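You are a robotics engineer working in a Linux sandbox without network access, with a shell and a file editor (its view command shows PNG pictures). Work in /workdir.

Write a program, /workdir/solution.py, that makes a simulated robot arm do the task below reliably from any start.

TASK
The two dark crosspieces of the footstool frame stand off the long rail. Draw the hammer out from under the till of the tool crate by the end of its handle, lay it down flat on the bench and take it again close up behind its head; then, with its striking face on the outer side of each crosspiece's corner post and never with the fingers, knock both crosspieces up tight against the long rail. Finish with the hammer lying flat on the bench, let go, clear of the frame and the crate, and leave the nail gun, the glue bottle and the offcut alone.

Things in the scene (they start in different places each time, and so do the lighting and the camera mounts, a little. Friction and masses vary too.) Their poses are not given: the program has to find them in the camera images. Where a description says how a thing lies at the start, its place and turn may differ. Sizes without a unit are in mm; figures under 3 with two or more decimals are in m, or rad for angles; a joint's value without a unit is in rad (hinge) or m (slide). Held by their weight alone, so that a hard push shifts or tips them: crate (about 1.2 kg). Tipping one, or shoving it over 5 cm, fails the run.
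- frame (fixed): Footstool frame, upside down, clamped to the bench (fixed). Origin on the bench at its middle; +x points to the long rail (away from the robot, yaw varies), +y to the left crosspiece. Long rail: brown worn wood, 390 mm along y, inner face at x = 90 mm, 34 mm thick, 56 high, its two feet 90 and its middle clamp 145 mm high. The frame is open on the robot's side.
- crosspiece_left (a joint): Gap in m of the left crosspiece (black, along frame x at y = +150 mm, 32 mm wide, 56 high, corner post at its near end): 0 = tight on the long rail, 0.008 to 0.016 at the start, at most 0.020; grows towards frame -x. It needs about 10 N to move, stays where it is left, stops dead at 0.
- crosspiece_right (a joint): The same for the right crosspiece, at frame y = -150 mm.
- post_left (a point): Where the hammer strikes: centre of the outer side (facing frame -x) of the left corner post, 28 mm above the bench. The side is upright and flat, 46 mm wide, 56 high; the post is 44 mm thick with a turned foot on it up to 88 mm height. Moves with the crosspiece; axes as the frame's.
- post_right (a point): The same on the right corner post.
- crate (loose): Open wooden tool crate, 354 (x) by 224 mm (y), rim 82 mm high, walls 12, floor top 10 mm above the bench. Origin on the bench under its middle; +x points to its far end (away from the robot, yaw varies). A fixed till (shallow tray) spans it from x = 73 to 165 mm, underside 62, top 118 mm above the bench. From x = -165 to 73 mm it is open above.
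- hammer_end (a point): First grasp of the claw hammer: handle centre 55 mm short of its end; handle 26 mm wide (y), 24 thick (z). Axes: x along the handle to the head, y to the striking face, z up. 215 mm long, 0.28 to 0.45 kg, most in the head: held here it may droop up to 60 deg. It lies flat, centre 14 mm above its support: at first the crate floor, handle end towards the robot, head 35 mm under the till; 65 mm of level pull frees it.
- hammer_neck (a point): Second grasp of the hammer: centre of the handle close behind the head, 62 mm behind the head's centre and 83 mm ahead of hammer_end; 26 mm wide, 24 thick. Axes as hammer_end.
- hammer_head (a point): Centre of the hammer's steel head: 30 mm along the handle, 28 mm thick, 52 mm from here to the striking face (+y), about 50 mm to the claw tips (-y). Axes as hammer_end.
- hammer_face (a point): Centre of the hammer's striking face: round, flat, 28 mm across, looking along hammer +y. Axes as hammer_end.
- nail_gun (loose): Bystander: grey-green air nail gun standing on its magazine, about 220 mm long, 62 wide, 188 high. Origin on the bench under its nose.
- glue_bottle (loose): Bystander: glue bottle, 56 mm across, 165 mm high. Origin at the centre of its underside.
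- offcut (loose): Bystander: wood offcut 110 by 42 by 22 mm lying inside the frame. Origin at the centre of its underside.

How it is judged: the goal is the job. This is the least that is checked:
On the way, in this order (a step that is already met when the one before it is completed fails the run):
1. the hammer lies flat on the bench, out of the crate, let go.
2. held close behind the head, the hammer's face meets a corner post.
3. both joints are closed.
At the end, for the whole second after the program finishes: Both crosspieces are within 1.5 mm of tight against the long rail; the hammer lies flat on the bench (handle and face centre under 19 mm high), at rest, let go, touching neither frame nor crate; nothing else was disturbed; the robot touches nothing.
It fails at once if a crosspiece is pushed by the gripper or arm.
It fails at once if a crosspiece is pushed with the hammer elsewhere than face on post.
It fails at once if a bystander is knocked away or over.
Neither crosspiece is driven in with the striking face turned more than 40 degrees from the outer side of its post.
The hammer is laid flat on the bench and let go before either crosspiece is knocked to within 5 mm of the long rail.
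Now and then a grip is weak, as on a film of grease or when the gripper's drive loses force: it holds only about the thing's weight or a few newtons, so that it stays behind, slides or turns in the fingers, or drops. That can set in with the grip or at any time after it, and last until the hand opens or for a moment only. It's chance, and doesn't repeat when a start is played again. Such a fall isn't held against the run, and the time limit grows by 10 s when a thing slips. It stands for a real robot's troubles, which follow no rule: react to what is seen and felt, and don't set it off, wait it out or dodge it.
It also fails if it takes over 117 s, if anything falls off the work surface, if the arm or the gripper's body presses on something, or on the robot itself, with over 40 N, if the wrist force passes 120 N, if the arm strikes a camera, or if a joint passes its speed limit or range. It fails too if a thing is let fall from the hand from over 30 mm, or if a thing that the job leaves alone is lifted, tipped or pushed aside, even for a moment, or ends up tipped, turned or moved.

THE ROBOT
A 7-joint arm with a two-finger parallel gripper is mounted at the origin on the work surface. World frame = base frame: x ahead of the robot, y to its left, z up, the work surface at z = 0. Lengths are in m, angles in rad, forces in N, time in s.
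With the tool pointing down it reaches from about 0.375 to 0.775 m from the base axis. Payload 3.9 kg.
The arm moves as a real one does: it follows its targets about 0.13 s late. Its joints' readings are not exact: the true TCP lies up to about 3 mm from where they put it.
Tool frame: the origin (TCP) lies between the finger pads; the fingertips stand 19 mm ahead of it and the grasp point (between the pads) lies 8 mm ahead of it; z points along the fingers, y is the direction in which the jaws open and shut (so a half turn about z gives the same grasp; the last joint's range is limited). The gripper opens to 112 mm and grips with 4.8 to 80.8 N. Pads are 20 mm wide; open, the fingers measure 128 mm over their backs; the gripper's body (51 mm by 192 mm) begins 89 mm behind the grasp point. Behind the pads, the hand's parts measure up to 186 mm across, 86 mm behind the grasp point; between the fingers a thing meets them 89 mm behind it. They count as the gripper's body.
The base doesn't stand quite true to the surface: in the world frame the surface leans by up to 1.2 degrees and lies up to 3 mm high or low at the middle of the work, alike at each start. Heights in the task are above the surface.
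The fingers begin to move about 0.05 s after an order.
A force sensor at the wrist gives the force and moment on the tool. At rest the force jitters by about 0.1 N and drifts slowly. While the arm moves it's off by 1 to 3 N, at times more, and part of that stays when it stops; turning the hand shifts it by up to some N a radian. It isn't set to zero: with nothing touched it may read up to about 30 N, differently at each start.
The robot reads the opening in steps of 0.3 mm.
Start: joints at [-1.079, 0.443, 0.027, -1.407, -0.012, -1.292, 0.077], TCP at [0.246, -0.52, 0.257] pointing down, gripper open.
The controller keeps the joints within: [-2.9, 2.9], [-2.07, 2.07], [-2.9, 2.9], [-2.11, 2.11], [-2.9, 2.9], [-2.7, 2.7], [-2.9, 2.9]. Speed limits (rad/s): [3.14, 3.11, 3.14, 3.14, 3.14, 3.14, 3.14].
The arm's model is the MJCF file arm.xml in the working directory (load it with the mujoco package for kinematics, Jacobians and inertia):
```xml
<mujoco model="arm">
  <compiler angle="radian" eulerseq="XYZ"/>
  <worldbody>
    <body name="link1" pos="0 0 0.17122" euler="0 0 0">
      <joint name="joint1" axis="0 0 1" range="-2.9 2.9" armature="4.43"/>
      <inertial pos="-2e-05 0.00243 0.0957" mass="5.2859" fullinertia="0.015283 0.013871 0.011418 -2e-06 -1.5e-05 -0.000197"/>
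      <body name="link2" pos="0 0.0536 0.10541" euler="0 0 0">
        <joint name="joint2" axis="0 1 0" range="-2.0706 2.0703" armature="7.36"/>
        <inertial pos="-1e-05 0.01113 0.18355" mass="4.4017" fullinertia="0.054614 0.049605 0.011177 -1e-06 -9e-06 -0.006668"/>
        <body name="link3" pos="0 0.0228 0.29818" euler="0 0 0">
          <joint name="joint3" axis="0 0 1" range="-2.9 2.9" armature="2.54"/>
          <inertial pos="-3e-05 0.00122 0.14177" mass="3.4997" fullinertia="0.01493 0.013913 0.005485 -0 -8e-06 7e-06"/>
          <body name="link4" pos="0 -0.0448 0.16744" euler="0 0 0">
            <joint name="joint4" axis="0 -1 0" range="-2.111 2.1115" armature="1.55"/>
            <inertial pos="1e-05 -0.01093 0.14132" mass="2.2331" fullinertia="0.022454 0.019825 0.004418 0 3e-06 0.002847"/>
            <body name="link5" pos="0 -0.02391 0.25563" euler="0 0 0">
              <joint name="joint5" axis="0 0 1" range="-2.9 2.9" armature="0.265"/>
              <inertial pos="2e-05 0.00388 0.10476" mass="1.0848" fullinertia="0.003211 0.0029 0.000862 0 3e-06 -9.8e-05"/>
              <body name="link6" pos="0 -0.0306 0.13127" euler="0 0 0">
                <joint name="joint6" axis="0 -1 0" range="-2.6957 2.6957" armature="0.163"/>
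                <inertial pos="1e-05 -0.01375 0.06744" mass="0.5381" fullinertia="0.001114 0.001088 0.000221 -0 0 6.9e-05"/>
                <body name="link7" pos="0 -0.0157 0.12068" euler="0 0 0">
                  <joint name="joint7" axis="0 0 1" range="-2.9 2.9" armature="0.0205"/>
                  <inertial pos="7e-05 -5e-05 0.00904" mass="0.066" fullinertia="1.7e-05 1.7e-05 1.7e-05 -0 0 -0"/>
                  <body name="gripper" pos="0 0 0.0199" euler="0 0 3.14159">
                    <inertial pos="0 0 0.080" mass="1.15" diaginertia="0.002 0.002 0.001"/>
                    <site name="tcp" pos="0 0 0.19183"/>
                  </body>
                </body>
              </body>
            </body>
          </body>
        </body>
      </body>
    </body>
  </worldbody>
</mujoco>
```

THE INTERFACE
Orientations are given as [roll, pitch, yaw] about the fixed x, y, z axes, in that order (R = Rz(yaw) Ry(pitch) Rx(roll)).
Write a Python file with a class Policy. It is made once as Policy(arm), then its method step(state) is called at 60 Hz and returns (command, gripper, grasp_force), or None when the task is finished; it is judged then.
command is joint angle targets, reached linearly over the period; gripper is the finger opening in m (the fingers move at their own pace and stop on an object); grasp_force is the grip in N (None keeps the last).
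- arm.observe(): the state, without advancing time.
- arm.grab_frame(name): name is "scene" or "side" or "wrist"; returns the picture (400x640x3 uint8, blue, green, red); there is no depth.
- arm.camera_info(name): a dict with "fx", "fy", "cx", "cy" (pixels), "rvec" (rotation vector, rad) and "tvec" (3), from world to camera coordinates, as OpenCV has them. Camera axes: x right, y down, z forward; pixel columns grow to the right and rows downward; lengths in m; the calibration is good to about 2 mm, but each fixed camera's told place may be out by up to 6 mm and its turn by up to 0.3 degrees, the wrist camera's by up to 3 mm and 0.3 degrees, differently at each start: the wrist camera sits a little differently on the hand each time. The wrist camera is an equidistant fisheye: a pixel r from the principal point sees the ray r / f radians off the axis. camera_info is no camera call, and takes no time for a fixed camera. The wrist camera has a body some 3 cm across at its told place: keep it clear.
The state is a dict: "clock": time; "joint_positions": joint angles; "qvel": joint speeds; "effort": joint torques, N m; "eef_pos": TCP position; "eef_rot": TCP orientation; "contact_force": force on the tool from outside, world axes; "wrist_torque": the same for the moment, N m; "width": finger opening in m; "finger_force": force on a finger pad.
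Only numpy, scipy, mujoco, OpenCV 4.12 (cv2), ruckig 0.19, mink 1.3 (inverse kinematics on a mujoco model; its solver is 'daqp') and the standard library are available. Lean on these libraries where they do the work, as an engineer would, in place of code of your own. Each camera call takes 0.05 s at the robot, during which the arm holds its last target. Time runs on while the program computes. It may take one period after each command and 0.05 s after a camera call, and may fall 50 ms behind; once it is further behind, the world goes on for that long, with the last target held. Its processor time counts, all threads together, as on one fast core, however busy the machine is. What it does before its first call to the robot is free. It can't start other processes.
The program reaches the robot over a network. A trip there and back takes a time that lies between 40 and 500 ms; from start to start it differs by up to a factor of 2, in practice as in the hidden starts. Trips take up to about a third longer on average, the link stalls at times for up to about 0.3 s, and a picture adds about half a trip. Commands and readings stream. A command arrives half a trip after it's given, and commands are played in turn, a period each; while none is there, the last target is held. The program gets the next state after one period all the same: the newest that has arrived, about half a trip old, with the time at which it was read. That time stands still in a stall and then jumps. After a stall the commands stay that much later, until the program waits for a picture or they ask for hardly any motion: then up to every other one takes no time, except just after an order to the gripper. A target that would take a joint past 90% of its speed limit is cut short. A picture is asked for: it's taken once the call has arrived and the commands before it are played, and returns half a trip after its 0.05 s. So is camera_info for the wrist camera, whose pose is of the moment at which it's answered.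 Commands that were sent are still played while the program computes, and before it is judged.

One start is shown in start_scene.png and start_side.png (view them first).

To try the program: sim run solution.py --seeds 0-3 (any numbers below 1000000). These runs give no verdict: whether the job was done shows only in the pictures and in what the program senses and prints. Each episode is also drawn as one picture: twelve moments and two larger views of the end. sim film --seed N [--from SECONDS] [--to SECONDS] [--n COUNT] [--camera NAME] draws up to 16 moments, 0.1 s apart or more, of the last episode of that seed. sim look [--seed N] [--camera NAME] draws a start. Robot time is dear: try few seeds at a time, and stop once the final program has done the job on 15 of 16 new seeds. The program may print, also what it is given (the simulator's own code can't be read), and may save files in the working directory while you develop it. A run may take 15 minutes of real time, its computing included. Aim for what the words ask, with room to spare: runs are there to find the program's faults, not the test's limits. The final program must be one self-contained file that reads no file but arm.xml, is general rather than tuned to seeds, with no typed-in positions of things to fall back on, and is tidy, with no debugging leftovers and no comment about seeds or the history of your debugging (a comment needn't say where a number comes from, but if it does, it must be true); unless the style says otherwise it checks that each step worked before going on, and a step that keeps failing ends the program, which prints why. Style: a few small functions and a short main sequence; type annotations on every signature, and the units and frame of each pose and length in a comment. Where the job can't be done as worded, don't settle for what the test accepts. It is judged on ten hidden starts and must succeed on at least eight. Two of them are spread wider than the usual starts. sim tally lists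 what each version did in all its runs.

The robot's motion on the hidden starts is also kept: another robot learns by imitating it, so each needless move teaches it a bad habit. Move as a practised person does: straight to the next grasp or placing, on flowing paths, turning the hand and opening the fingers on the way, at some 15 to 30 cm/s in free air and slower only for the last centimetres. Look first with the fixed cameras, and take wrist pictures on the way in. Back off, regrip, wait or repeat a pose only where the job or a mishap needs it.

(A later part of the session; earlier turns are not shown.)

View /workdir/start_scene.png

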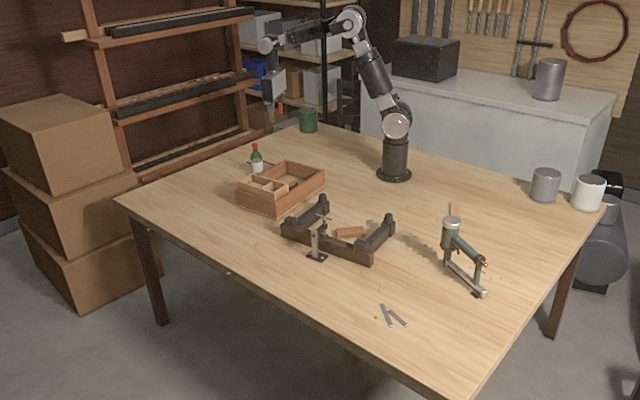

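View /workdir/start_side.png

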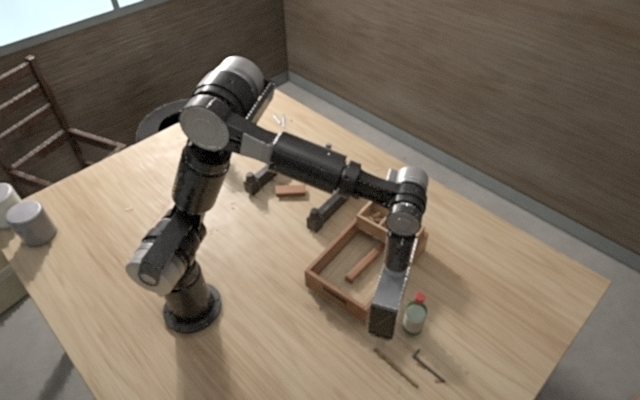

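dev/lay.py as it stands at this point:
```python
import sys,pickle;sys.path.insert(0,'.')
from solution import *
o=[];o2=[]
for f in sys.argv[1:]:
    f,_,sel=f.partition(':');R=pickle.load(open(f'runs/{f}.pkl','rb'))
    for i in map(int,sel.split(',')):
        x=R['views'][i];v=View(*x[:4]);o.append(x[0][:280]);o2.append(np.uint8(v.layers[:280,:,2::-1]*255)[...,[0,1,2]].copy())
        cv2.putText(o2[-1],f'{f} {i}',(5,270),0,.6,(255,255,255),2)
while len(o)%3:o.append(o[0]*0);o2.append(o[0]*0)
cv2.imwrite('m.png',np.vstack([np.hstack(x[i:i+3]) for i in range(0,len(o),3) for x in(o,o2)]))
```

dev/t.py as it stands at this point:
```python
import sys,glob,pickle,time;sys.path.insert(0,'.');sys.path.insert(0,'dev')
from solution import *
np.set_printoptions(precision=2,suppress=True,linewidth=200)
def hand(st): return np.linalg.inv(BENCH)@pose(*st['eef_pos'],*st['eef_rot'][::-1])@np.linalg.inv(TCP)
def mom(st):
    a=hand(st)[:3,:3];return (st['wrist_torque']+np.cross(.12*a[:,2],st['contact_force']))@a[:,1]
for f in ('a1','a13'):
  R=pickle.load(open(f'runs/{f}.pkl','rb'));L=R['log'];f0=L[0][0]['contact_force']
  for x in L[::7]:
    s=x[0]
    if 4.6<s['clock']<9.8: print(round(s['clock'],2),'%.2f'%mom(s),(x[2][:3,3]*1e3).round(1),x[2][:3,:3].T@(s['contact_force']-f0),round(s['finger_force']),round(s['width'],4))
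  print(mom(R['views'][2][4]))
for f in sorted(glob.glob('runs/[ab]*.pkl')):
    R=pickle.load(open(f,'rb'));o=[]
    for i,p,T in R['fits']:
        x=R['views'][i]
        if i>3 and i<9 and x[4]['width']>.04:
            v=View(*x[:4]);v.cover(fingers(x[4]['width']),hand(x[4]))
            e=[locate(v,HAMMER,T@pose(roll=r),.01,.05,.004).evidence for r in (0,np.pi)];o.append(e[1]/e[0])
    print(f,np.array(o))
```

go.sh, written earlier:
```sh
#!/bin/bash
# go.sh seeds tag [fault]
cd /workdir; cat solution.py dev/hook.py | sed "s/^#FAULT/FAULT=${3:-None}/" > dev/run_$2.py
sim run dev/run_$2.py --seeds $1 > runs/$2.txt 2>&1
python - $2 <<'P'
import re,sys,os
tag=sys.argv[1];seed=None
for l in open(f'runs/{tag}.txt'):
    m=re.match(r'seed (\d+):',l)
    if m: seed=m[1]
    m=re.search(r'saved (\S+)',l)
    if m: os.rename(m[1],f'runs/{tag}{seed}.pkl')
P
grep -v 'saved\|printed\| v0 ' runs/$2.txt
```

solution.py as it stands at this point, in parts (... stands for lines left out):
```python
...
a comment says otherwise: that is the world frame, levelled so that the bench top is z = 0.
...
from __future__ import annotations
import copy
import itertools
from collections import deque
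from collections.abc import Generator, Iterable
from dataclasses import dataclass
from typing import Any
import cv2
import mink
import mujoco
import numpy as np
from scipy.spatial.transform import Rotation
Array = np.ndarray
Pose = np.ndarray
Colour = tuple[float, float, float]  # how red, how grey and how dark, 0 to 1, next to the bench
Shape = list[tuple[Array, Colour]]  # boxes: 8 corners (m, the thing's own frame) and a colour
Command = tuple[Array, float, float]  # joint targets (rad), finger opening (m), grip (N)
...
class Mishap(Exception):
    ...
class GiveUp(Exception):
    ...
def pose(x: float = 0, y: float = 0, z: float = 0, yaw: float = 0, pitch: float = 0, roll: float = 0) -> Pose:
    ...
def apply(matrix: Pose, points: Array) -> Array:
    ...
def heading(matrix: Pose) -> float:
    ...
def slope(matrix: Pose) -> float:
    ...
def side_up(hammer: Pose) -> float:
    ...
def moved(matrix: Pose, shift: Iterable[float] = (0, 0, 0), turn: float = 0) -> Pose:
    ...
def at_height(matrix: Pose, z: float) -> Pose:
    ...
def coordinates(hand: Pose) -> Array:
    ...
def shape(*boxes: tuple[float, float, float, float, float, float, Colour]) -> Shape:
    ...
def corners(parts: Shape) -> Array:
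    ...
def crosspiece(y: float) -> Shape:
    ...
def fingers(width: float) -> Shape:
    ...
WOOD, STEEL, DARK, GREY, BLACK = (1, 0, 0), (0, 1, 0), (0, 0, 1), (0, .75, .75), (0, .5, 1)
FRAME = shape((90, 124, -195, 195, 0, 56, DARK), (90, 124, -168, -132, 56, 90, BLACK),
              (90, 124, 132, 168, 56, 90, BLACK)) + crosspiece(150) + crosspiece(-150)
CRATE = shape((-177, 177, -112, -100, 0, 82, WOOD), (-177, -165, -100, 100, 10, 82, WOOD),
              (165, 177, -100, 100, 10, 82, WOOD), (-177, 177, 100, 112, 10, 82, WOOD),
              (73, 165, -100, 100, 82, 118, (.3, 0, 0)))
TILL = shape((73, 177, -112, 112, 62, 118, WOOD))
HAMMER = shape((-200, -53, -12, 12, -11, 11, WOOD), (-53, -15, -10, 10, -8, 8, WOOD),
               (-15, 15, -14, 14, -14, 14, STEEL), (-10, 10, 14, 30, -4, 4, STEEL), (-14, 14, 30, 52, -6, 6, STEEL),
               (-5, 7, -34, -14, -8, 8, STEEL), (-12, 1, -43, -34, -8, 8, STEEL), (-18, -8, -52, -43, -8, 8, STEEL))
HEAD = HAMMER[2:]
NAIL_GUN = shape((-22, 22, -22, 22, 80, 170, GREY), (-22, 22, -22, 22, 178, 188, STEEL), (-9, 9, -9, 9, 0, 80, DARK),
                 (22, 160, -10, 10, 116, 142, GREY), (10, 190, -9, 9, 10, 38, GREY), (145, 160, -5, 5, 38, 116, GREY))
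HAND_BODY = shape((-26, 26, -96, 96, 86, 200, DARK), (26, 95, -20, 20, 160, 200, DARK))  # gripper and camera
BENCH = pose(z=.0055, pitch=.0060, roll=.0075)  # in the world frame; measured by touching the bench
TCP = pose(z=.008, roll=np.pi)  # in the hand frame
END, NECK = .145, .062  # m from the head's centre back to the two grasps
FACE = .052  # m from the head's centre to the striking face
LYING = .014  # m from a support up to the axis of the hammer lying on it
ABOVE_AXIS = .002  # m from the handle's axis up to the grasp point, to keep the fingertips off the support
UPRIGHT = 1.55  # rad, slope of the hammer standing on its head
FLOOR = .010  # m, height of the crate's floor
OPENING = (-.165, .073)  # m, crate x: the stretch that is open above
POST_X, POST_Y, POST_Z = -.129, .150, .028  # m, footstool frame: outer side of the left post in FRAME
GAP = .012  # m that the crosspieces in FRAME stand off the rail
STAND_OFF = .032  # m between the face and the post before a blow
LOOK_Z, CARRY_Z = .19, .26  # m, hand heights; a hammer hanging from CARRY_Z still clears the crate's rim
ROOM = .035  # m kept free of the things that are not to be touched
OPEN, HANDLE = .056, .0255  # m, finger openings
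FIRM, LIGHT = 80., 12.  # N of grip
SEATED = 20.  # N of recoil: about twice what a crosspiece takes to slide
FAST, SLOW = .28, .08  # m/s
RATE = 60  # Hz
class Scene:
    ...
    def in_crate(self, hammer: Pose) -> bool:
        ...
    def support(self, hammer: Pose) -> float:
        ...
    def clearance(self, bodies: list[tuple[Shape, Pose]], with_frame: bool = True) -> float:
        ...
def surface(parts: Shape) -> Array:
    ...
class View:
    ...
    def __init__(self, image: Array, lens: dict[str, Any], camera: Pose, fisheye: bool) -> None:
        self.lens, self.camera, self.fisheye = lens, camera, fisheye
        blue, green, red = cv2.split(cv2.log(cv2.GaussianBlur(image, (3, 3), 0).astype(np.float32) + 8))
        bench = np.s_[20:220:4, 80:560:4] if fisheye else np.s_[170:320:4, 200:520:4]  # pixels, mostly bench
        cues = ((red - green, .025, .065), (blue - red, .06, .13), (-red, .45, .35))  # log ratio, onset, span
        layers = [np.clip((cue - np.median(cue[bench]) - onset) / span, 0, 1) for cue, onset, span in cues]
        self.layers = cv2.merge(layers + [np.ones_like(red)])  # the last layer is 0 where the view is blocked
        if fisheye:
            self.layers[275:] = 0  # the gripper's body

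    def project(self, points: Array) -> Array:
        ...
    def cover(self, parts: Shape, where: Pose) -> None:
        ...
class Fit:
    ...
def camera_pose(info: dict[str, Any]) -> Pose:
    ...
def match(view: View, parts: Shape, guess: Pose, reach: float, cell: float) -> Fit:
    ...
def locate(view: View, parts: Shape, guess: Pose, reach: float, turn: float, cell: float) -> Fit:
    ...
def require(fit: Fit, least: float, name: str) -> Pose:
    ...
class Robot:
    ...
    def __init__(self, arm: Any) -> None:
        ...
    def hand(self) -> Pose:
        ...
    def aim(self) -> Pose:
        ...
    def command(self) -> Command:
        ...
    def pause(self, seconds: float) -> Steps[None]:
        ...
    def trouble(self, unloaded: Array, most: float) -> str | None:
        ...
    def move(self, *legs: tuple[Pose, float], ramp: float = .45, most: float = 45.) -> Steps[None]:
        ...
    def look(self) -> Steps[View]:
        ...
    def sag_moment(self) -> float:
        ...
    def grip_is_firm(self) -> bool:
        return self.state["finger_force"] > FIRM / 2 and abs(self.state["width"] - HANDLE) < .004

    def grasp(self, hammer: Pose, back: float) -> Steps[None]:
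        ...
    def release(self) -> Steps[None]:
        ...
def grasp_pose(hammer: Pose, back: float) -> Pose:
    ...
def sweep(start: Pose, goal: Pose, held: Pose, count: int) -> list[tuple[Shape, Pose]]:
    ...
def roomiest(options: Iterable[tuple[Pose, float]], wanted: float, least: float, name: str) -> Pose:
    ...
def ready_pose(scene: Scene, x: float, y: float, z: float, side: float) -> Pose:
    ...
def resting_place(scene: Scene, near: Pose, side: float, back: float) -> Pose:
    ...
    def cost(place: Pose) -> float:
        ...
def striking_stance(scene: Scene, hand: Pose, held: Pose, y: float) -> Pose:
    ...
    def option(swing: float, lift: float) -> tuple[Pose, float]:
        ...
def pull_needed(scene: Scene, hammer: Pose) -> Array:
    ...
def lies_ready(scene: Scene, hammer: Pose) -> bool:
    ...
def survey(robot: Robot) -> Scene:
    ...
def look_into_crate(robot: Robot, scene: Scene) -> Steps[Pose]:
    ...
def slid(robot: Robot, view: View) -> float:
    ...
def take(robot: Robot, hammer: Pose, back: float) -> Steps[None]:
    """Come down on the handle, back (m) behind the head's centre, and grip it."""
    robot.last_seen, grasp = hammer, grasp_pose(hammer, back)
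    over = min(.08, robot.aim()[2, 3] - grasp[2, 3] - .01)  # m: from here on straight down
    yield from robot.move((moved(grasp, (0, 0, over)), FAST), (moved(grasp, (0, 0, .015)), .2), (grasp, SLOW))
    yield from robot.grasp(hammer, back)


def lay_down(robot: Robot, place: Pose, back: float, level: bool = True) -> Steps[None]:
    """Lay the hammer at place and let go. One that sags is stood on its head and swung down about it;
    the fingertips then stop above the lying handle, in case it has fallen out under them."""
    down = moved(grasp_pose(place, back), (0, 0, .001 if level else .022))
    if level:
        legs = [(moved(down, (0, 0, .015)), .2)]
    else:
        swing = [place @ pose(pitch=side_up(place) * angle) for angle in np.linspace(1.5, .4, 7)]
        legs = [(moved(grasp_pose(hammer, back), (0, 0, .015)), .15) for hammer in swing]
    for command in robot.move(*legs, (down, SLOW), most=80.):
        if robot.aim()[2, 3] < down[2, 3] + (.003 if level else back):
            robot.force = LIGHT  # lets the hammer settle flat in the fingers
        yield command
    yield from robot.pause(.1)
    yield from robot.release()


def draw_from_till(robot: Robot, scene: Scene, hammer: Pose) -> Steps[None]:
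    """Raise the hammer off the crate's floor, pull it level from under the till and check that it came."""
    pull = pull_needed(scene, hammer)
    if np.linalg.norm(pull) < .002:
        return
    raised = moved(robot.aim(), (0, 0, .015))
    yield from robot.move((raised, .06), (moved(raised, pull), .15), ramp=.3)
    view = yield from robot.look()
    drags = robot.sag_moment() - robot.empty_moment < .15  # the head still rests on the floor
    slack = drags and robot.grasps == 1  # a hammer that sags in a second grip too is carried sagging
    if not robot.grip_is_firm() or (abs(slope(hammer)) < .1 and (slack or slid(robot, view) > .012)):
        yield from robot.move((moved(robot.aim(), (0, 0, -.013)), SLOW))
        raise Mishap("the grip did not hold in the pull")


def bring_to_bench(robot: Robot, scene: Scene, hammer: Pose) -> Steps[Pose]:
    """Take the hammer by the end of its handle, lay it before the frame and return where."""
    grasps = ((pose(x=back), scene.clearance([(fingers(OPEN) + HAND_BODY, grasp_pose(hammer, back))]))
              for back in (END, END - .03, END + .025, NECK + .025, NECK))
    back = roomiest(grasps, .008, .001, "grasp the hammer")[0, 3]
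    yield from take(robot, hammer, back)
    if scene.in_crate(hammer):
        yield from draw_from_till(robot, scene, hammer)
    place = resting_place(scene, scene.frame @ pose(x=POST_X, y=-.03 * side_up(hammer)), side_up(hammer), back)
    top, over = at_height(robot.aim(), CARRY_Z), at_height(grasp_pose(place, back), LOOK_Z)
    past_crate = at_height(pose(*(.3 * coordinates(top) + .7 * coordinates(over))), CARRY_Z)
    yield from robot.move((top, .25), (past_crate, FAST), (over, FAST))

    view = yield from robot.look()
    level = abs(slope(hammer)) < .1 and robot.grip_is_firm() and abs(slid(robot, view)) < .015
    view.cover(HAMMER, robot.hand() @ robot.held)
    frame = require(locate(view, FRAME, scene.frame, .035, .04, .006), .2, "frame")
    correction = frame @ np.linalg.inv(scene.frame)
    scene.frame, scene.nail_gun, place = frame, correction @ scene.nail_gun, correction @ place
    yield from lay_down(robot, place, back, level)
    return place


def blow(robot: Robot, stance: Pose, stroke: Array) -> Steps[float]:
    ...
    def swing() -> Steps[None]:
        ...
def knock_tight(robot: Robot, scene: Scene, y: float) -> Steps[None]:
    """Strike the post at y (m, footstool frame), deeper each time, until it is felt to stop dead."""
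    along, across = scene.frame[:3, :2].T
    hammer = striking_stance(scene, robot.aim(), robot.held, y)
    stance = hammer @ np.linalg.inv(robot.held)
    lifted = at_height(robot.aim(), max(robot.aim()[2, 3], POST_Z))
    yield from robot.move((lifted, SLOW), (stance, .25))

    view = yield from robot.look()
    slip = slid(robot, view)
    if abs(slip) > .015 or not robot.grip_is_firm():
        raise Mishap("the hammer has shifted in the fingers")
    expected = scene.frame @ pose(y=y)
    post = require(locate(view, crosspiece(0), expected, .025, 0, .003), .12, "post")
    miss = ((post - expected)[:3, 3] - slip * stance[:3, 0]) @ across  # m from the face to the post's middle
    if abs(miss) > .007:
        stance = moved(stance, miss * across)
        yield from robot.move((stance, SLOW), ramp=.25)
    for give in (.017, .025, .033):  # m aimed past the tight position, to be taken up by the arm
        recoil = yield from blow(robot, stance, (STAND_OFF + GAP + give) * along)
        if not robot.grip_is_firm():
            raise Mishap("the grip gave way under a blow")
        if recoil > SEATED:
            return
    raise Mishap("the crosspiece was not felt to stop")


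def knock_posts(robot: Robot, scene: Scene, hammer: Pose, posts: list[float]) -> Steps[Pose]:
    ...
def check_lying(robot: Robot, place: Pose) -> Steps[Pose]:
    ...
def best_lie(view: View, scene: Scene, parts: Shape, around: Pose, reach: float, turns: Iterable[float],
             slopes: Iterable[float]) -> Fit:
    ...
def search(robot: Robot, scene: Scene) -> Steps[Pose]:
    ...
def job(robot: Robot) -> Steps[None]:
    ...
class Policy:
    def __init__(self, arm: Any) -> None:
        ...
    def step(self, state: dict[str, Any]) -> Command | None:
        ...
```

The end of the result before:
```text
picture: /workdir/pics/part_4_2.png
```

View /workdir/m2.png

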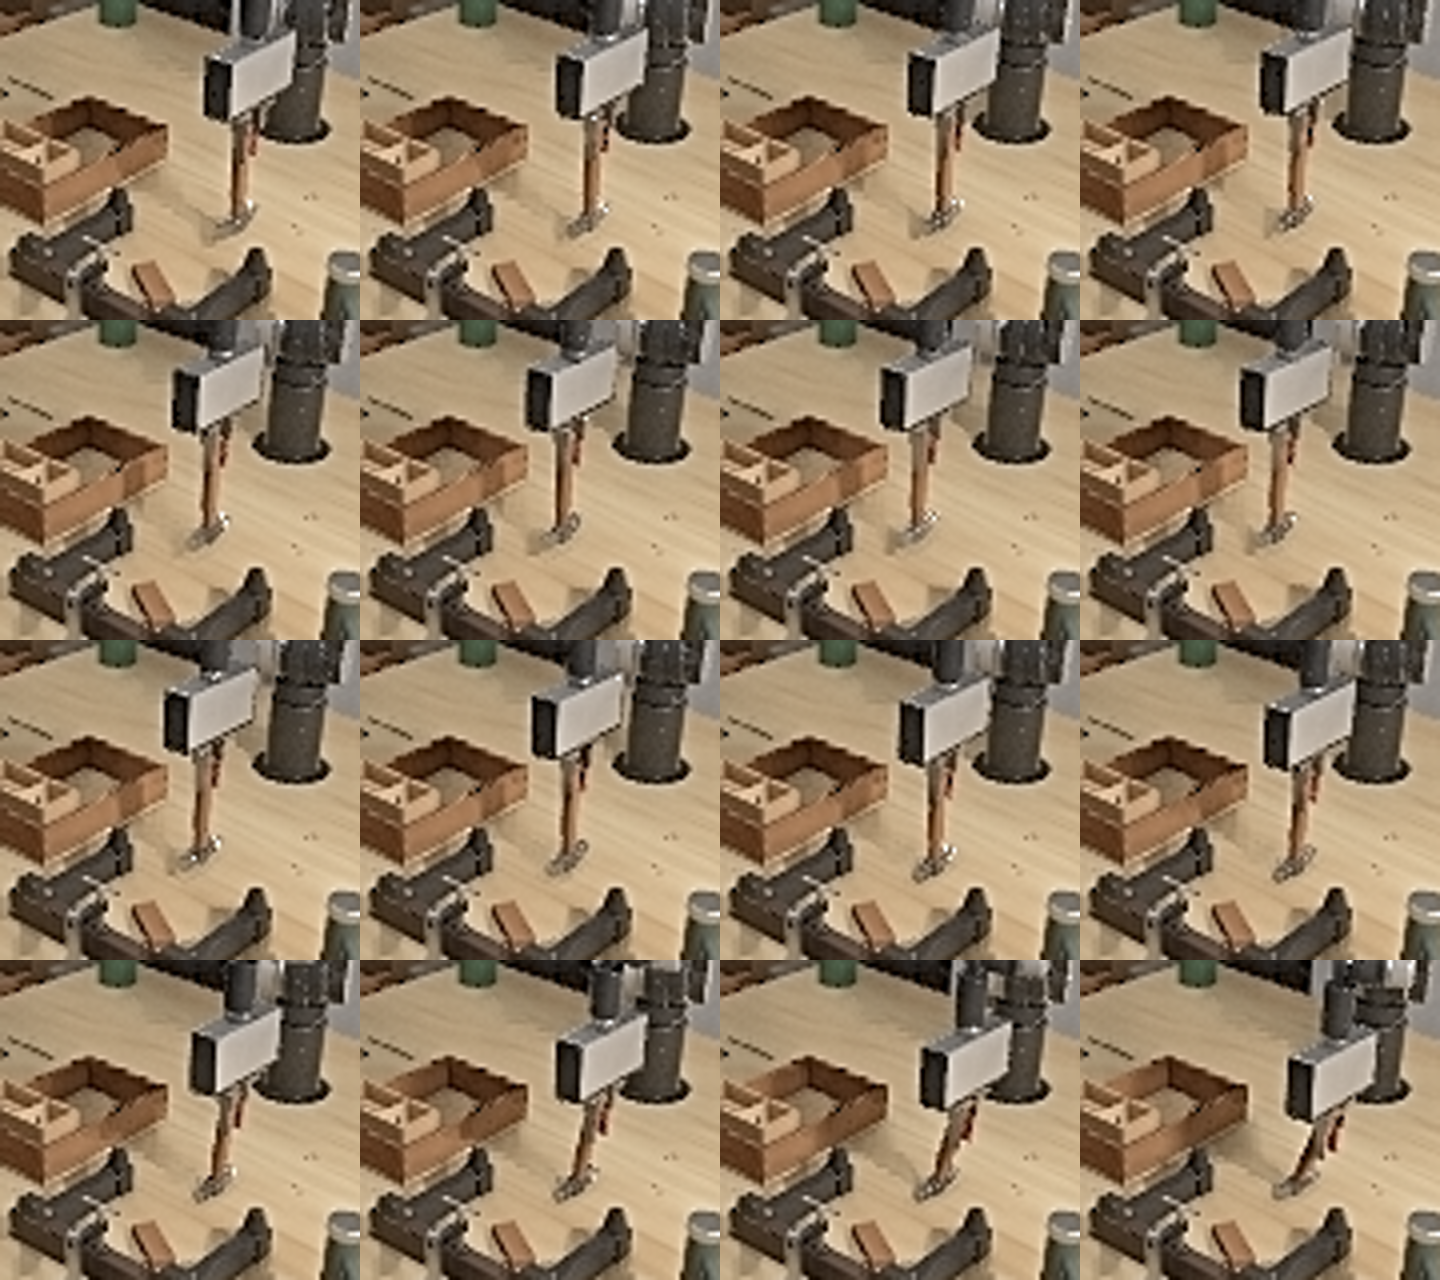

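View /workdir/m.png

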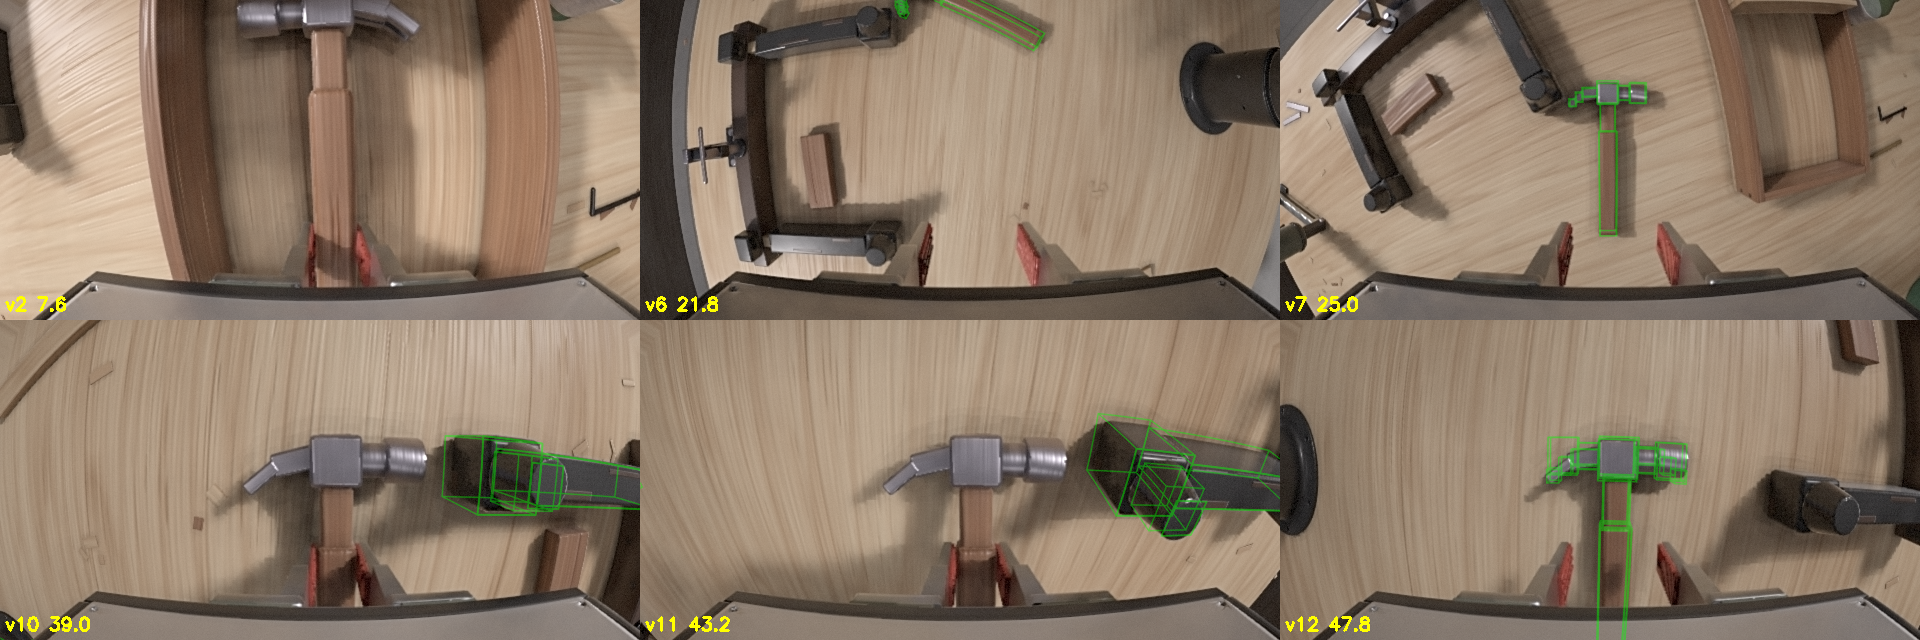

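```bash
cd /workdir; python - <<'E'
s=open('solution.py').read()
def between(a,b,new):
    global s
    i=s.index(a);j=s.index(b,i);s=s[:i]+new+s[j:]
between("def lay_down","def draw_from",'''def lay_down(robot: Robot, place: Pose, back: float) -> Steps[None]:
    """Lay the hammer, held level and back (m) behind its head, at place and let go."""
    down = moved(grasp_pose(place, back), (0, 0, .001))
    for command in robot.move((moved(down, (0, 0, .015)), .2), (down, SLOW), most=80.):
        if robot.aim()[2, 3] < down[2, 3] + .003:
            robot.force = LIGHT  # lets the hammer settle flat in the fingers
        yield command
    yield from robot.pause(.1)
    yield from robot.release()


def swing_down(robot: Robot, place: Pose, back: float) -> Steps[None]:
    """Lay a sagging hammer at place: tilt it off the vertical, set its head down and lower the handle about it.
    The fingertips stop above a lying handle, in case it has fallen out under them."""
    legs = []
    for angle, tilt in ((1.4, .55), (1.2, .55), (1., .55), (.8, .45), (.6, .3), (.4, .15)):
        hand = grasp_pose(place @ pose(pitch=side_up(place) * angle), back)
        legs.append((moved(hand, (0, 0, .01)) @ pose(pitch=-tilt * back / END), .15))
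    yield from robot.move(*legs, (moved(grasp_pose(place, back), (0, 0, .022)), SLOW), most=80.)
    yield from robot.pause(.1)
    yield from robot.release()


''')
s=s.replace("yield from lay_down(robot, place, back, level)","yield from (lay_down if level else swing_down)(robot, place, back)")
open('solution.py','w').write(s)
E
dev/go.sh 2 c "(1,1.9,0.8,5.)";  dev/go.sh 6 d "(1,1.3,99,6.)"; dev/go.sh 7 e "(1,2.6,0.7,7.)"; dev/go.sh 14 f "(2,1.2,99,5.)"
```

```text
seed 2: ran (37.7 s, 1.38 s of it while the program computed)
  peaks (forces smoothed over 0.04 s; joint_speed as a share of its limit): {'wrist_N': 36.02, 'joint_speed': 0.6}
      3.6 v1 crate 0.69 d=(-7.3,-18.0,-0.031) at (0.506,-0.194,0.01) lag 0.7 cpu 0.10
      3.6 v1 hammer 0.68 d=(-0.8,6.1,-0.069) at (0.613,-0.187,-0.06) lag 0.7 cpu 0.14
      7.6 v2 hammer 0.60 d=(4.9,0.9,0.000) at (0.150,0.001,0.00) lag 0.7 cpu 0.06
      8.8 finger force 4.8 width 0.0265
      9.1 finger force 0.0 width 0.0165
    the hammer slipped out of the fingers: looking for the hammer
     12.0 v3 LIE 0.57 at [ 0.365 -0.17   0.025] yaw 0.24 slope 1.55 side 1.0 cpu 0.43
     12.0 v3 LIE 0.46 at [ 0.364 -0.167  0.025] yaw 0.26 slope 1.55 side 1.0 cpu 1.29
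     14.0 v4 crate 0.68 d=(-9.8,-0.8,0.019) at (0.496,-0.195,0.03) lag 0.5 cpu 0.16
     14.0 v4 LIE 0.47 at [ 0.364 -0.168  0.025] yaw 0.25 slope 1.55 side 1.0 cpu 0.58
     16.6 finger force 46.1 width 0.0278
     16.9 finger force 80.0 width 0.0284
     19.3 v5 frame 0.76 d=(6.0,6.0,-0.000) at (0.680,0.190,0.06) lag 1.1 cpu 0.12
     24.3 v6 hammer 0.75 d=(30.0,-0.0,0.008) at (0.466,0.072,-1.51) lag 0.9 cpu 0.07
     24.3 v6 hammer 0.68 d=(29.9,1.1,0.008) at (0.465,0.072,-1.52) lag 0.9 cpu 0.06
          stance -0.15 yaw -1.57 slope -0.00 gun [-0.05   0.334] cpu 0.01
     27.7 v7 hammer 0.62 d=(-1.9,-1.0,0.000) at (0.060,-0.001,0.00) lag 0.3 cpu 0.04
     27.7 v7 post 0.70 d=(-5.0,0.0,-0.000) at (0.684,0.040,0.06) lag 0.3 cpu 0.03
     29.3 BLOW stroke 61.0 went 46.5 recoil 31.6 wmax 25.5
          stance 0.15 yaw -1.57 slope -0.00 gun [-0.05   0.334] cpu 0.01
     31.9 v8 hammer 0.59 d=(-0.9,-0.4,0.000) at (0.061,-0.000,0.00) lag 0.5 cpu 0.04
     31.9 v8 post 0.62 d=(-3.0,-1.6,-0.000) at (0.669,0.338,0.06) lag 0.5 cpu 0.03
     33.5 BLOW stroke 61.0 went 43.5 recoil 36.0 wmax 25.5
     36.1 v9 hammer 0.73 d=(-0.8,-1.8,-0.008) at (0.448,0.353,-1.52) lag 0.6 cpu 0.10
     36.1 v9 hammer 0.65 d=(-0.8,1.8,0.008) at (0.448,0.353,-1.52) lag 0.6 cpu 0.10
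    done: both crosspieces are tight and the hammer lies on the bench
seed 2 drawn, picture: /workdir/pics/film_35_2.png
1 run
seed 6: ran (30.37 s, 0.49 s of it while the program computed)
  peaks (forces smoothed over 0.04 s; joint_speed as a share of its limit): {'wrist_N': 31.15, 'joint_speed': 0.5}
      3.2 v1 crate 0.60 d=(-13.3,-1.3,-0.019) at (0.566,-0.334,-0.02) lag 0.7 cpu 0.11
      3.2 v1 hammer 0.79 d=(1.5,-13.2,0.062) at (0.675,-0.349,0.04) lag 0.7 cpu 0.15
      7.0 v2 hammer 0.49 d=(-2.1,0.0,0.000) at (0.143,0.000,0.00) lag 0.4 cpu 0.05
      7.5 finger force 5.9 width 0.0262
     10.8 v3 frame 0.71 d=(-2.2,-4.0,0.000) at (0.623,0.036,0.00) lag 1.6 cpu 0.16
     13.8 finger force 6.0 width 0.0258
     15.8 v4 hammer 0.65 d=(-11.0,1.5,0.008) at (0.404,-0.028,-1.56) lag 0.3 cpu 0.10
     15.8 v4 hammer 0.55 d=(-12.7,-0.7,0.023) at (0.403,-0.026,-1.59) lag 0.3 cpu 0.10
          stance -0.15 yaw -1.57 slope -0.00 gun [-0.108  0.424] cpu 0.02
     17.6 finger force 60.0 width 0.0258
     18.3 finger force 80.4 width 0.0255
     19.1 v5 hammer 0.54 d=(-9.0,0.0,0.000) at (0.053,0.000,0.00) lag 0.7 cpu 0.05
     19.1 v5 post 0.81 d=(-1.0,3.0,0.000) at (0.622,-0.111,0.00) lag 0.7 cpu 0.04
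     20.8 BLOW stroke 61.0 went 48.3 recoil 19.8 wmax 25.2
     22.3 BLOW stroke 69.0 went 49.2 recoil 30.0 wmax 25.2
          stance 0.15 yaw -1.57 slope -0.00 gun [-0.108  0.424] cpu 0.02
     24.7 v6 hammer 0.53 d=(-9.0,0.0,0.000) at (0.053,0.000,0.00) lag 0.6 cpu 0.05
     24.7 v6 post 0.83 d=(0.0,3.4,0.000) at (0.623,0.190,0.00) lag 0.6 cpu 0.04
     26.2 BLOW stroke 61.0 went 48.9 recoil 23.2 wmax 25.2
     28.8 v7 hammer 0.67 d=(-11.1,0.0,0.000) at (0.402,0.222,-1.57) lag 0.8 cpu 0.09
     28.8 v7 hammer 0.57 d=(-11.1,-0.1,0.008) at (0.402,0.222,-1.58) lag 0.8 cpu 0.09
    done: both crosspieces are tight and the hammer lies on the bench
seed 6 drawn, picture: /workdir/pics/film_36_6.png
1 run
seed 7: ran (37.96 s, 1.56 s of it while the program computed)
  peaks (forces smoothed over 0.04 s; joint_speed as a share of its limit): {'wrist_N': 44.86, 'joint_speed': 0.54}
      3.4 v1 crate 0.58 d=(6.9,-6.0,-0.013) at (0.490,-0.234,0.01) lag 1.5 cpu 0.14
      3.4 v1 hammer 0.50 d=(1.8,-0.5,-0.031) at (0.599,-0.234,-0.02) lag 1.5 cpu 0.19
      7.2 v2 hammer 0.39 d=(2.0,1.6,0.000) at (0.147,0.002,0.00) lag 0.9 cpu 0.04
      9.1 finger force 6.8 width 0.0262
      9.8 finger force 77.9 width 0.0236
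      9.8 finger force 2.2 width 0.0207
      9.8 finger force 0.0 width 0.0165
    the hammer slipped out of the fingers: looking for the hammer
     13.1 v3 LIE 0.73 at [0.549 0.001 0.014] yaw 0.16 slope -0.00 side 1.0 cpu 0.63
     13.1 v3 LIE 0.76 at [ 0.549 -0.001  0.014] yaw 0.16 slope -0.00 side 1.0 cpu 1.34
     15.6 v4 LIE 0.77 at [ 0.548 -0.007  0.014] yaw 0.15 slope -0.00 side 1.0 cpu 0.64
     21.5 v5 hammer 0.68 d=(4.6,2.6,0.000) at (0.150,0.003,0.00) lag 1.7 cpu 0.05
     21.5 v5 frame 0.79 d=(2.7,0.1,-0.020) at (0.690,0.233,0.11) lag 1.7 cpu 0.12
     25.1 v6 hammer 0.71 d=(-0.1,3.4,0.023) at (0.482,0.134,-1.44) lag 0.5 cpu 0.08
     25.1 v6 hammer 0.63 d=(-0.7,-1.7,0.008) at (0.481,0.135,-1.47) lag 0.5 cpu 0.07
          stance -0.15 yaw -1.57 slope -0.00 gun [-0.053  0.296] cpu 0.01
     28.3 v7 hammer 0.60 d=(-0.9,0.0,0.000) at (0.061,0.000,0.00) lag 0.3 cpu 0.04
     28.3 v7 post 0.75 d=(-6.9,0.0,-0.000) at (0.700,0.083,0.11) lag 0.3 cpu 0.02
     29.8 BLOW stroke 61.0 went 42.1 recoil 34.9 wmax 25.8
          stance 0.15 yaw -1.57 slope -0.00 gun [-0.053  0.296] cpu 0.01
     32.2 v8 hammer 0.58 d=(-0.9,0.0,0.000) at (0.061,0.000,0.00) lag 1.2 cpu 0.05
     32.2 v8 post 0.72 d=(-6.0,0.0,-0.000) at (0.668,0.381,0.11) lag 1.2 cpu 0.04
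     33.8 BLOW stroke 61.0 went 39.8 recoil 44.4 wmax 25.8
     36.3 v9 hammer 0.71 d=(-0.7,0.0,-0.000) at (0.451,0.383,-1.46) lag 1.3 cpu 0.06
     36.3 v9 hammer 0.60 d=(-1.1,-0.0,0.000) at (0.451,0.383,-1.46) lag 1.3 cpu 0.06
    done: both crosspieces are tight and the hammer lies on the bench
seed 7 drawn, picture: /workdir/pics/film_37_7.png
1 run
seed 14: ran (37.83 s, 0.91 s of it while the program computed)
  peaks (forces smoothed over 0.04 s; joint_speed as a share of its limit): {'wrist_N': 26.13, 'joint_speed': 0.54}
      3.7 v1 crate 0.59 d=(-18.0,-19.3,0.000) at (0.500,-0.213,0.17) lag 0.7 cpu 0.15
      3.7 v1 hammer 0.76 d=(2.1,1.7,-0.087) at (0.609,-0.193,0.08) lag 0.7 cpu 0.20
      7.7 v2 hammer 0.69 d=(4.6,0.0,0.000) at (0.150,0.000,0.00) lag 0.9 cpu 0.04
     11.2 v3 hammer 0.68 d=(3.0,0.0,0.000) at (0.148,0.000,0.00) lag 2.2 cpu 0.04
     11.2 v3 frame 0.57 d=(0.1,2.7,-0.035) at (0.618,0.162,0.28) lag 2.2 cpu 0.13
     14.9 v4 hammer 0.68 d=(-0.7,-0.0,-0.008) at (0.427,0.029,-1.29) lag 0.8 cpu 0.09
     14.9 v4 hammer 0.61 d=(-0.7,-0.0,0.008) at (0.427,0.029,-1.29) lag 0.8 cpu 0.07
          stance -0.15 yaw -1.57 slope -0.00 gun [0.047 0.388] cpu 0.02
     18.4 v5 hammer 0.55 d=(0.0,-0.4,0.000) at (0.062,-0.000,0.00) lag 0.7 cpu 0.05
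     18.4 v5 post 0.41 d=(10.9,-0.0,-0.000) at (0.671,0.021,0.28) lag 0.7 cpu 0.04
     19.0 finger force 5.6 width 0.0258
     20.1 BLOW stroke 61.0 went 60.4 recoil 4.0 wmax 31.0
    the grip gave way under a blow: laying it down for a new grip
     20.6 finger force 5.0 width 0.0258
     22.7 v6 hammer 0.68 d=(5.0,0.0,-0.008) at (0.443,-0.025,-1.29) lag 1.2 cpu 0.12
     22.7 v6 hammer 0.61 d=(3.4,-0.0,0.008) at (0.442,-0.023,-1.29) lag 1.2 cpu 0.10
          stance -0.15 yaw -1.57 slope -0.00 gun [0.047 0.388] cpu 0.01
     25.9 v7 hammer 0.58 d=(-1.0,0.0,0.000) at (0.061,0.000,0.00) lag 0.7 cpu 0.05
     25.9 v7 post 0.40 d=(10.4,0.0,-0.000) at (0.670,0.021,0.28) lag 0.7 cpu 0.05
     27.6 BLOW stroke 61.0 went 53.5 recoil 17.9 wmax 25.5
     29.3 BLOW stroke 69.0 went 54.2 recoil 25.3 wmax 25.5
          stance 0.15 yaw -1.57 slope -0.00 gun [0.047 0.388] cpu 0.01
     31.9 v8 hammer 0.54 d=(-1.0,0.0,0.000) at (0.061,0.000,0.00) lag 0.9 cpu 0.04
     31.9 v8 post 0.38 d=(-0.0,1.4,-0.000) at (0.576,0.307,0.28) lag 0.9 cpu 0.03
     33.5 BLOW stroke 61.0 went 49.4 recoil 23.5 wmax 25.5
     36.2 v9 hammer 0.67 d=(-0.8,-1.8,-0.008) at (0.355,0.268,-1.29) lag 1.5 cpu 0.08
     36.2 v9 hammer 0.59 d=(-0.8,1.8,0.008) at (0.355,0.268,-1.29) lag 1.5 cpu 0.09
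    done: both crosspieces are tight and the hammer lies on the bench
seed 14 drawn, picture: /workdir/pics/film_38_14.png
1 run
```

```bash
cd /workdir; python dev/lay.py e7:1,2,5 d6:2 d3:2 f5:2
```

View /workdir/m.png

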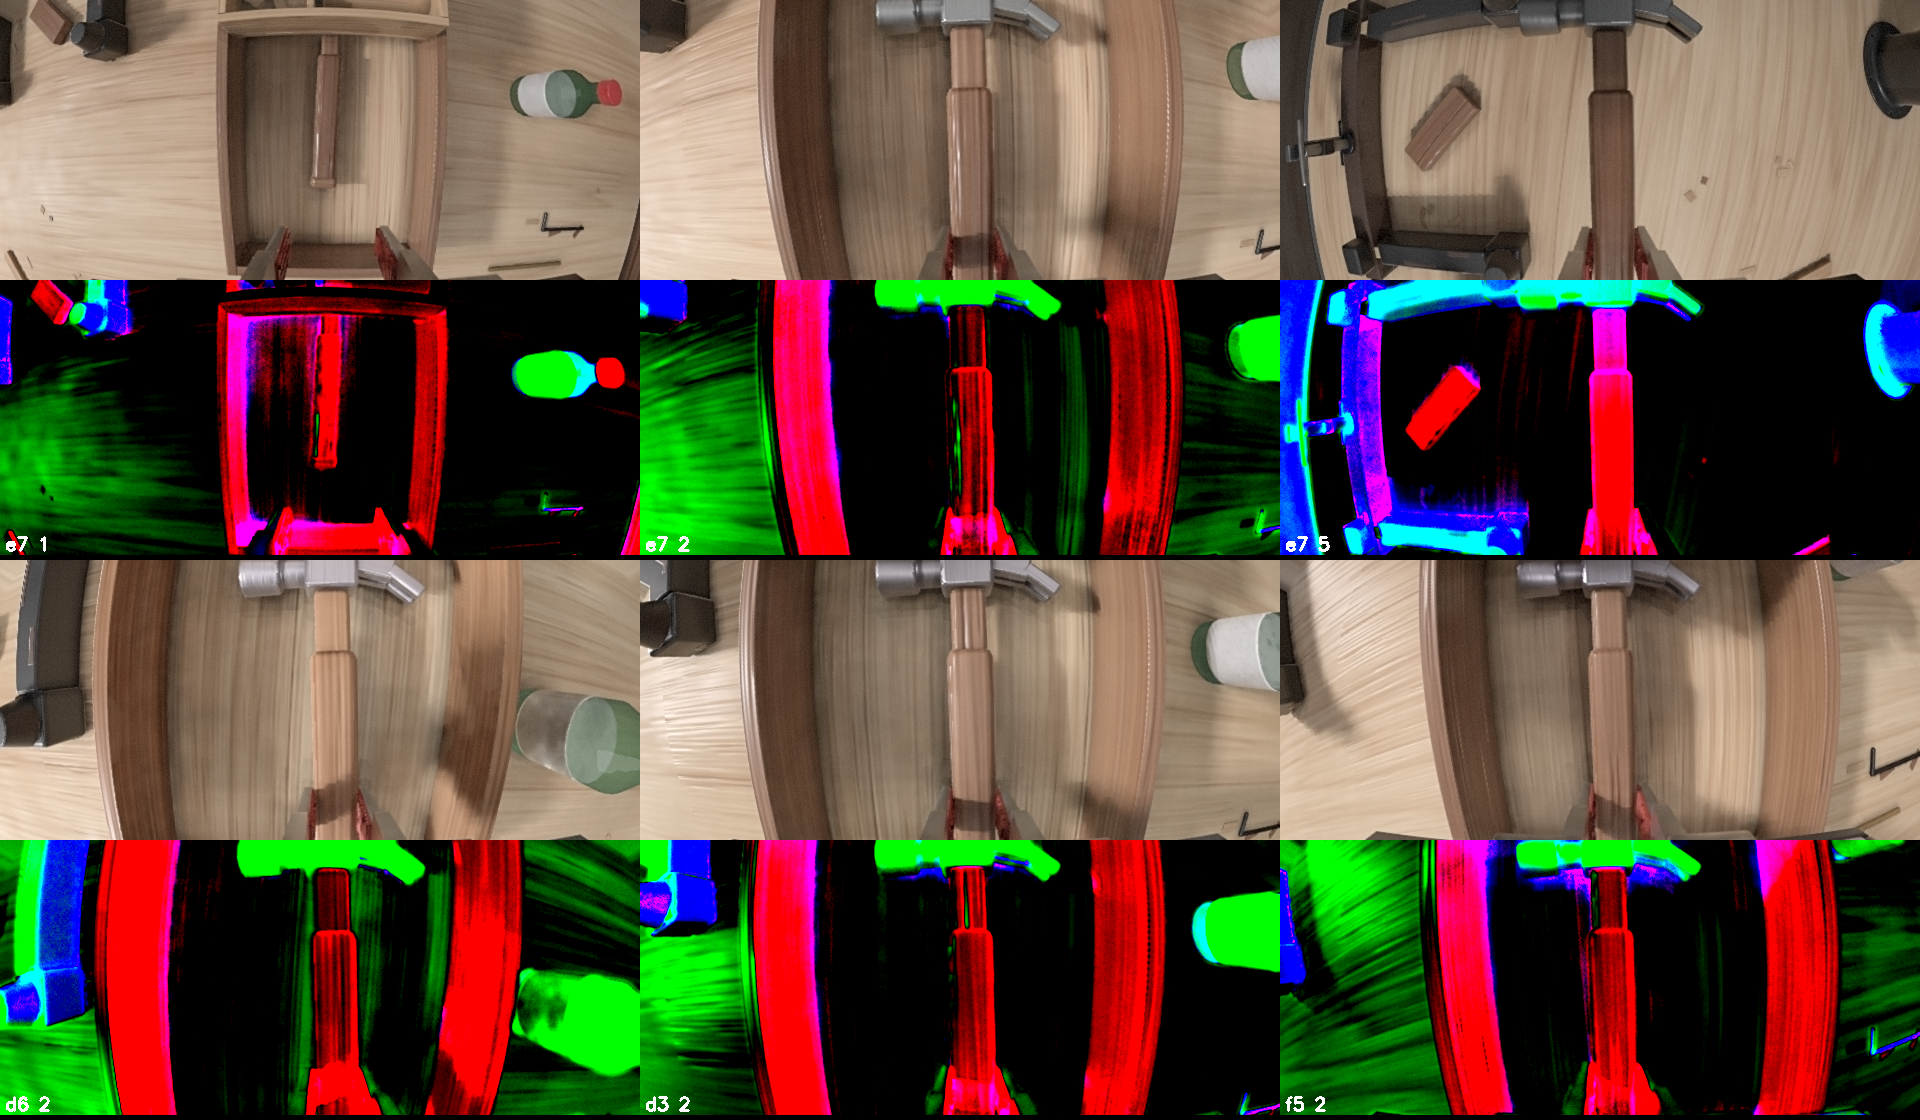

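```bash
cd /workdir; python - <<'E'
s=open('solution.py').read()
def rep(a,b):
    global s
    assert s.count(a)==1,a
    s=s.replace(a,b)
rep("""        cues = ((red - green, .025, .065), (blue - red, .06, .13), (-red, .45, .35))  # log ratio, onset, span
        layers = [np.clip((cue - np.median(cue[bench]) - onset) / span, 0, 1) for cue, onset, span in cues]
""","""        cues = ((red - green, 30, .033, .06), (blue - red, 50, .06, .13), (-red, 50, .45, .35))
        layers = [np.clip((log_ratio - np.percentile(log_ratio[bench], bench_percentile) - onset) / span, 0, 1)
                  for log_ratio, bench_percentile, onset, span in cues]
""")
rep("abs(self.state[\"width\"] - HANDLE) < .004","abs(self.state[\"width\"] - HANDLE) < .005")
rep("""    for give in (.017, .025, .033):  # m aimed past the tight position, to be taken up by the arm
        recoil = yield from blow(robot, stance, (STAND_OFF + GAP + give) * along)
""","""    tight = STAND_OFF + GAP + np.clip((post - expected)[:3, 3] @ along, -.005, .005)  # m ahead of the face
    for give in (.019, .026, .033):  # m aimed past the tight position, to be taken up by the arm
        recoil = yield from blow(robot, stance, (tight + give) * along)
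""")
open('solution.py','w').write(s)
E
cat > dev/t.py <<'E'
import sys,glob,pickle,time;sys.path.insert(0,'.');sys.path.insert(0,'dev')
from solution import *
def hand(st): return np.linalg.inv(BENCH)@pose(*st['eef_pos'],*st['eef_rot'][::-1])@np.linalg.inv(TCP)
for f in sorted(glob.glob('runs/[a-f]*.pkl')):
    R=pickle.load(open(f,'rb'));print(f[5:-4],end=' ')
    C=[T for i,p,T in R['fits'] if len(p)==5][1];H=[T for i,p,T in R['fits'] if len(p)==8][0]
    x=R['views'][1];v=View(*x[:4]);v.cover(fingers(x[4]['width']),hand(x[4]));c=locate(v,CRATE,C,.04,.05,.006)
    v.cover(TILL,C);a=locate(v,HAMMER,C@pose(.108,0,.024),.055,.35,.004);print('crate %.2f ham %.2f'%(c.score,a.score),(np.linalg.inv(H)@a.where)[:2,3].round(3),end=' ')
    for i in range(2,7):
        x=R['views'][i]
        if x[4]['width']<.03:
            h=hand(x[4]);v=View(*x[:4]);v.cover(fingers(x[4]['width']),h);v.camera=np.linalg.inv(h)@v.camera
            b=END if h[2,3]>.1 or i==2 else NECK
            for P in (HAMMER,HEAD):
                ft=locate(v,P,pose(b,0,-.002),.03,0,.003);print('%.2f(%.0f)'%(ft.score,(ft.where[0,3]-b)*1e3),end=' ')
            print('|',end=' ')
    x=R['views'][1];v=View(*x[:4]);im=x[0].astype(int);m=(im[...,2]>1.6*im[...,1])&(im[...,2]>120);m[:,:450]=0;m[270:]=0
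    if m.sum()>30:
        r,cc=np.nonzero(m);u=np.array([cc.mean()-v.lens['cx'],r.mean()-v.lens['cy']])/v.lens['fx'];t=np.linalg.norm(u)
        d=v.camera[:3,:3]@np.r_[u/t*np.sin(t),np.cos(t)];p=v.camera[:3,3]+d*(.155-v.camera[2,3])/d[2]
        print('bottle',(apply(np.linalg.inv(C),p)[:2]*1e3).round(),'grasp y %.0f'%((np.linalg.inv(C)@grasp_pose(H,END))[1,3]*1e3),end='')
    print()
E
python dev/t.py
```

```text
a0 crate 0.73 ham 0.67 [-0.001 -0.001] 0.62(6) 0.51(3) | 0.68(5) 0.50(3) | 0.63(-2) 0.62(-2) | 0.59(-2) 0.60(-2) | 
a1 crate 0.73 ham 0.73 [-0.001  0.   ] 0.67(4) 0.47(-1) | 0.67(3) 0.43(1) | 0.59(0) 0.51(0) | 0.57(1) 0.53(-1) | bottle [ 101. -187.] grasp y -15
a10 crate 0.66 ham 0.58 [-0.001  0.006] 0.62(1) 0.51(0) | 0.73(5) 0.55(3) | 0.62(-1) 0.57(-1) | 0.60(-1) 0.55(-2) | bottle [ -73. -205.] grasp y 19
a11 crate 0.70 ham 0.64 [0.    0.004] 0.63(6) 0.55(2) | 0.65(6) 0.50(3) | 0.61(0) 0.60(0) | 0.55(0) 0.48(-0) | bottle [  33. -236.] grasp y 4
a12 crate 0.77 ham 0.69 [ 0.    -0.002] 0.67(6) 0.49(4) | 0.73(4) 0.56(3) | 0.61(-1) 0.54(-2) | bottle [  14. -256.] grasp y 9
a13 crate 0.60 ham 0.72 [-0.001  0.001] 0.58(4) 0.51(3) | 0.68(4) 0.54(3) | 0.61(-1) 0.60(-1) | 0.52(0) 0.51(-1) | bottle [ -54. -255.] grasp y 6
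a8 crate 0.73 ham 0.70 [-0.003  0.   ] 0.62(7) 0.43(6) | 0.70(9) 0.43(8) | 0.67(0) 0.66(0) | 0.67(0) 0.66(0) | bottle [  15. -293.] grasp y 5
a9 crate 0.71 ham 0.76 [-0.002 -0.   ] 0.62(1) 0.47(-1) | 0.67(3) 0.50(2) | 0.60(-2) 0.58(-1) | 0.56(-1) 0.54(-1) | bottle [ -80. -247.] grasp y 12
b11 crate 0.73 ham 0.62 [-0. -0.] 0.58(1) 0.55(1) | 0.59(6) 0.47(3) | 0.60(0) 0.59(-1) | 0.55(-1) 0.48(-1) | bottle [  30. -239.] grasp y 3
b12 crate 0.71 ham 0.70 [ 0. -0.] 0.65(6) 0.50(3) | 0.72(5) 0.54(3) | 0.62(0) 0.58(0) | 0.62(0) 0.58(0) | bottle [  17. -254.] grasp y 12
c2 crate 0.68 ham 0.65 [ 0.001 -0.001] 0.60(5) 0.55(3) | 0.25(39) 0.11(11) | bottle [ -17. -328.] grasp y 16
d3 crate 0.64 ham 0.66 [ 0.    -0.001] 0.50(2) 0.58(3) | 0.22(39) 0.12(15) | 0.64(0) 0.62(0) | 0.63(0) 0.59(0) | bottle [  14. -230.] grasp y -14
d6 crate 0.62 ham 0.79 [0. 0.] 0.59(-2) 0.55(-2) | 0.27(39) 0.07(16) | 0.54(-9) 0.50(-13) | 0.53(-9) 0.49(-12) | bottle [ -41. -187.] grasp y -22
e4 crate 0.72 ham 0.62 [-0.001  0.   ] 0.54(11) 0.37(6) | 0.27(43) 0.01(34) | 0.67(5) 0.46(3) | bottle [ -36. -303.] grasp y 1
e7 crate 0.65 ham 0.44 [-0.001  0.001] 0.43(2) 0.59(3) | 0.69(5) 0.53(4) | bottle [  38. -268.] grasp y 4
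f14 crate 0.64 ham 0.72 [-0.001 -0.   ] 0.70(5) 0.53(4) | 0.69(3) 0.57(3) | 0.56(0) 0.55(0) | bottle [ -16. -275.] grasp y 14
f5 crate 0.64 ham 0.53 [-0.002  0.   ] 0.50(2) 0.56(3) | bottle [  90. -187.] grasp y 22
```

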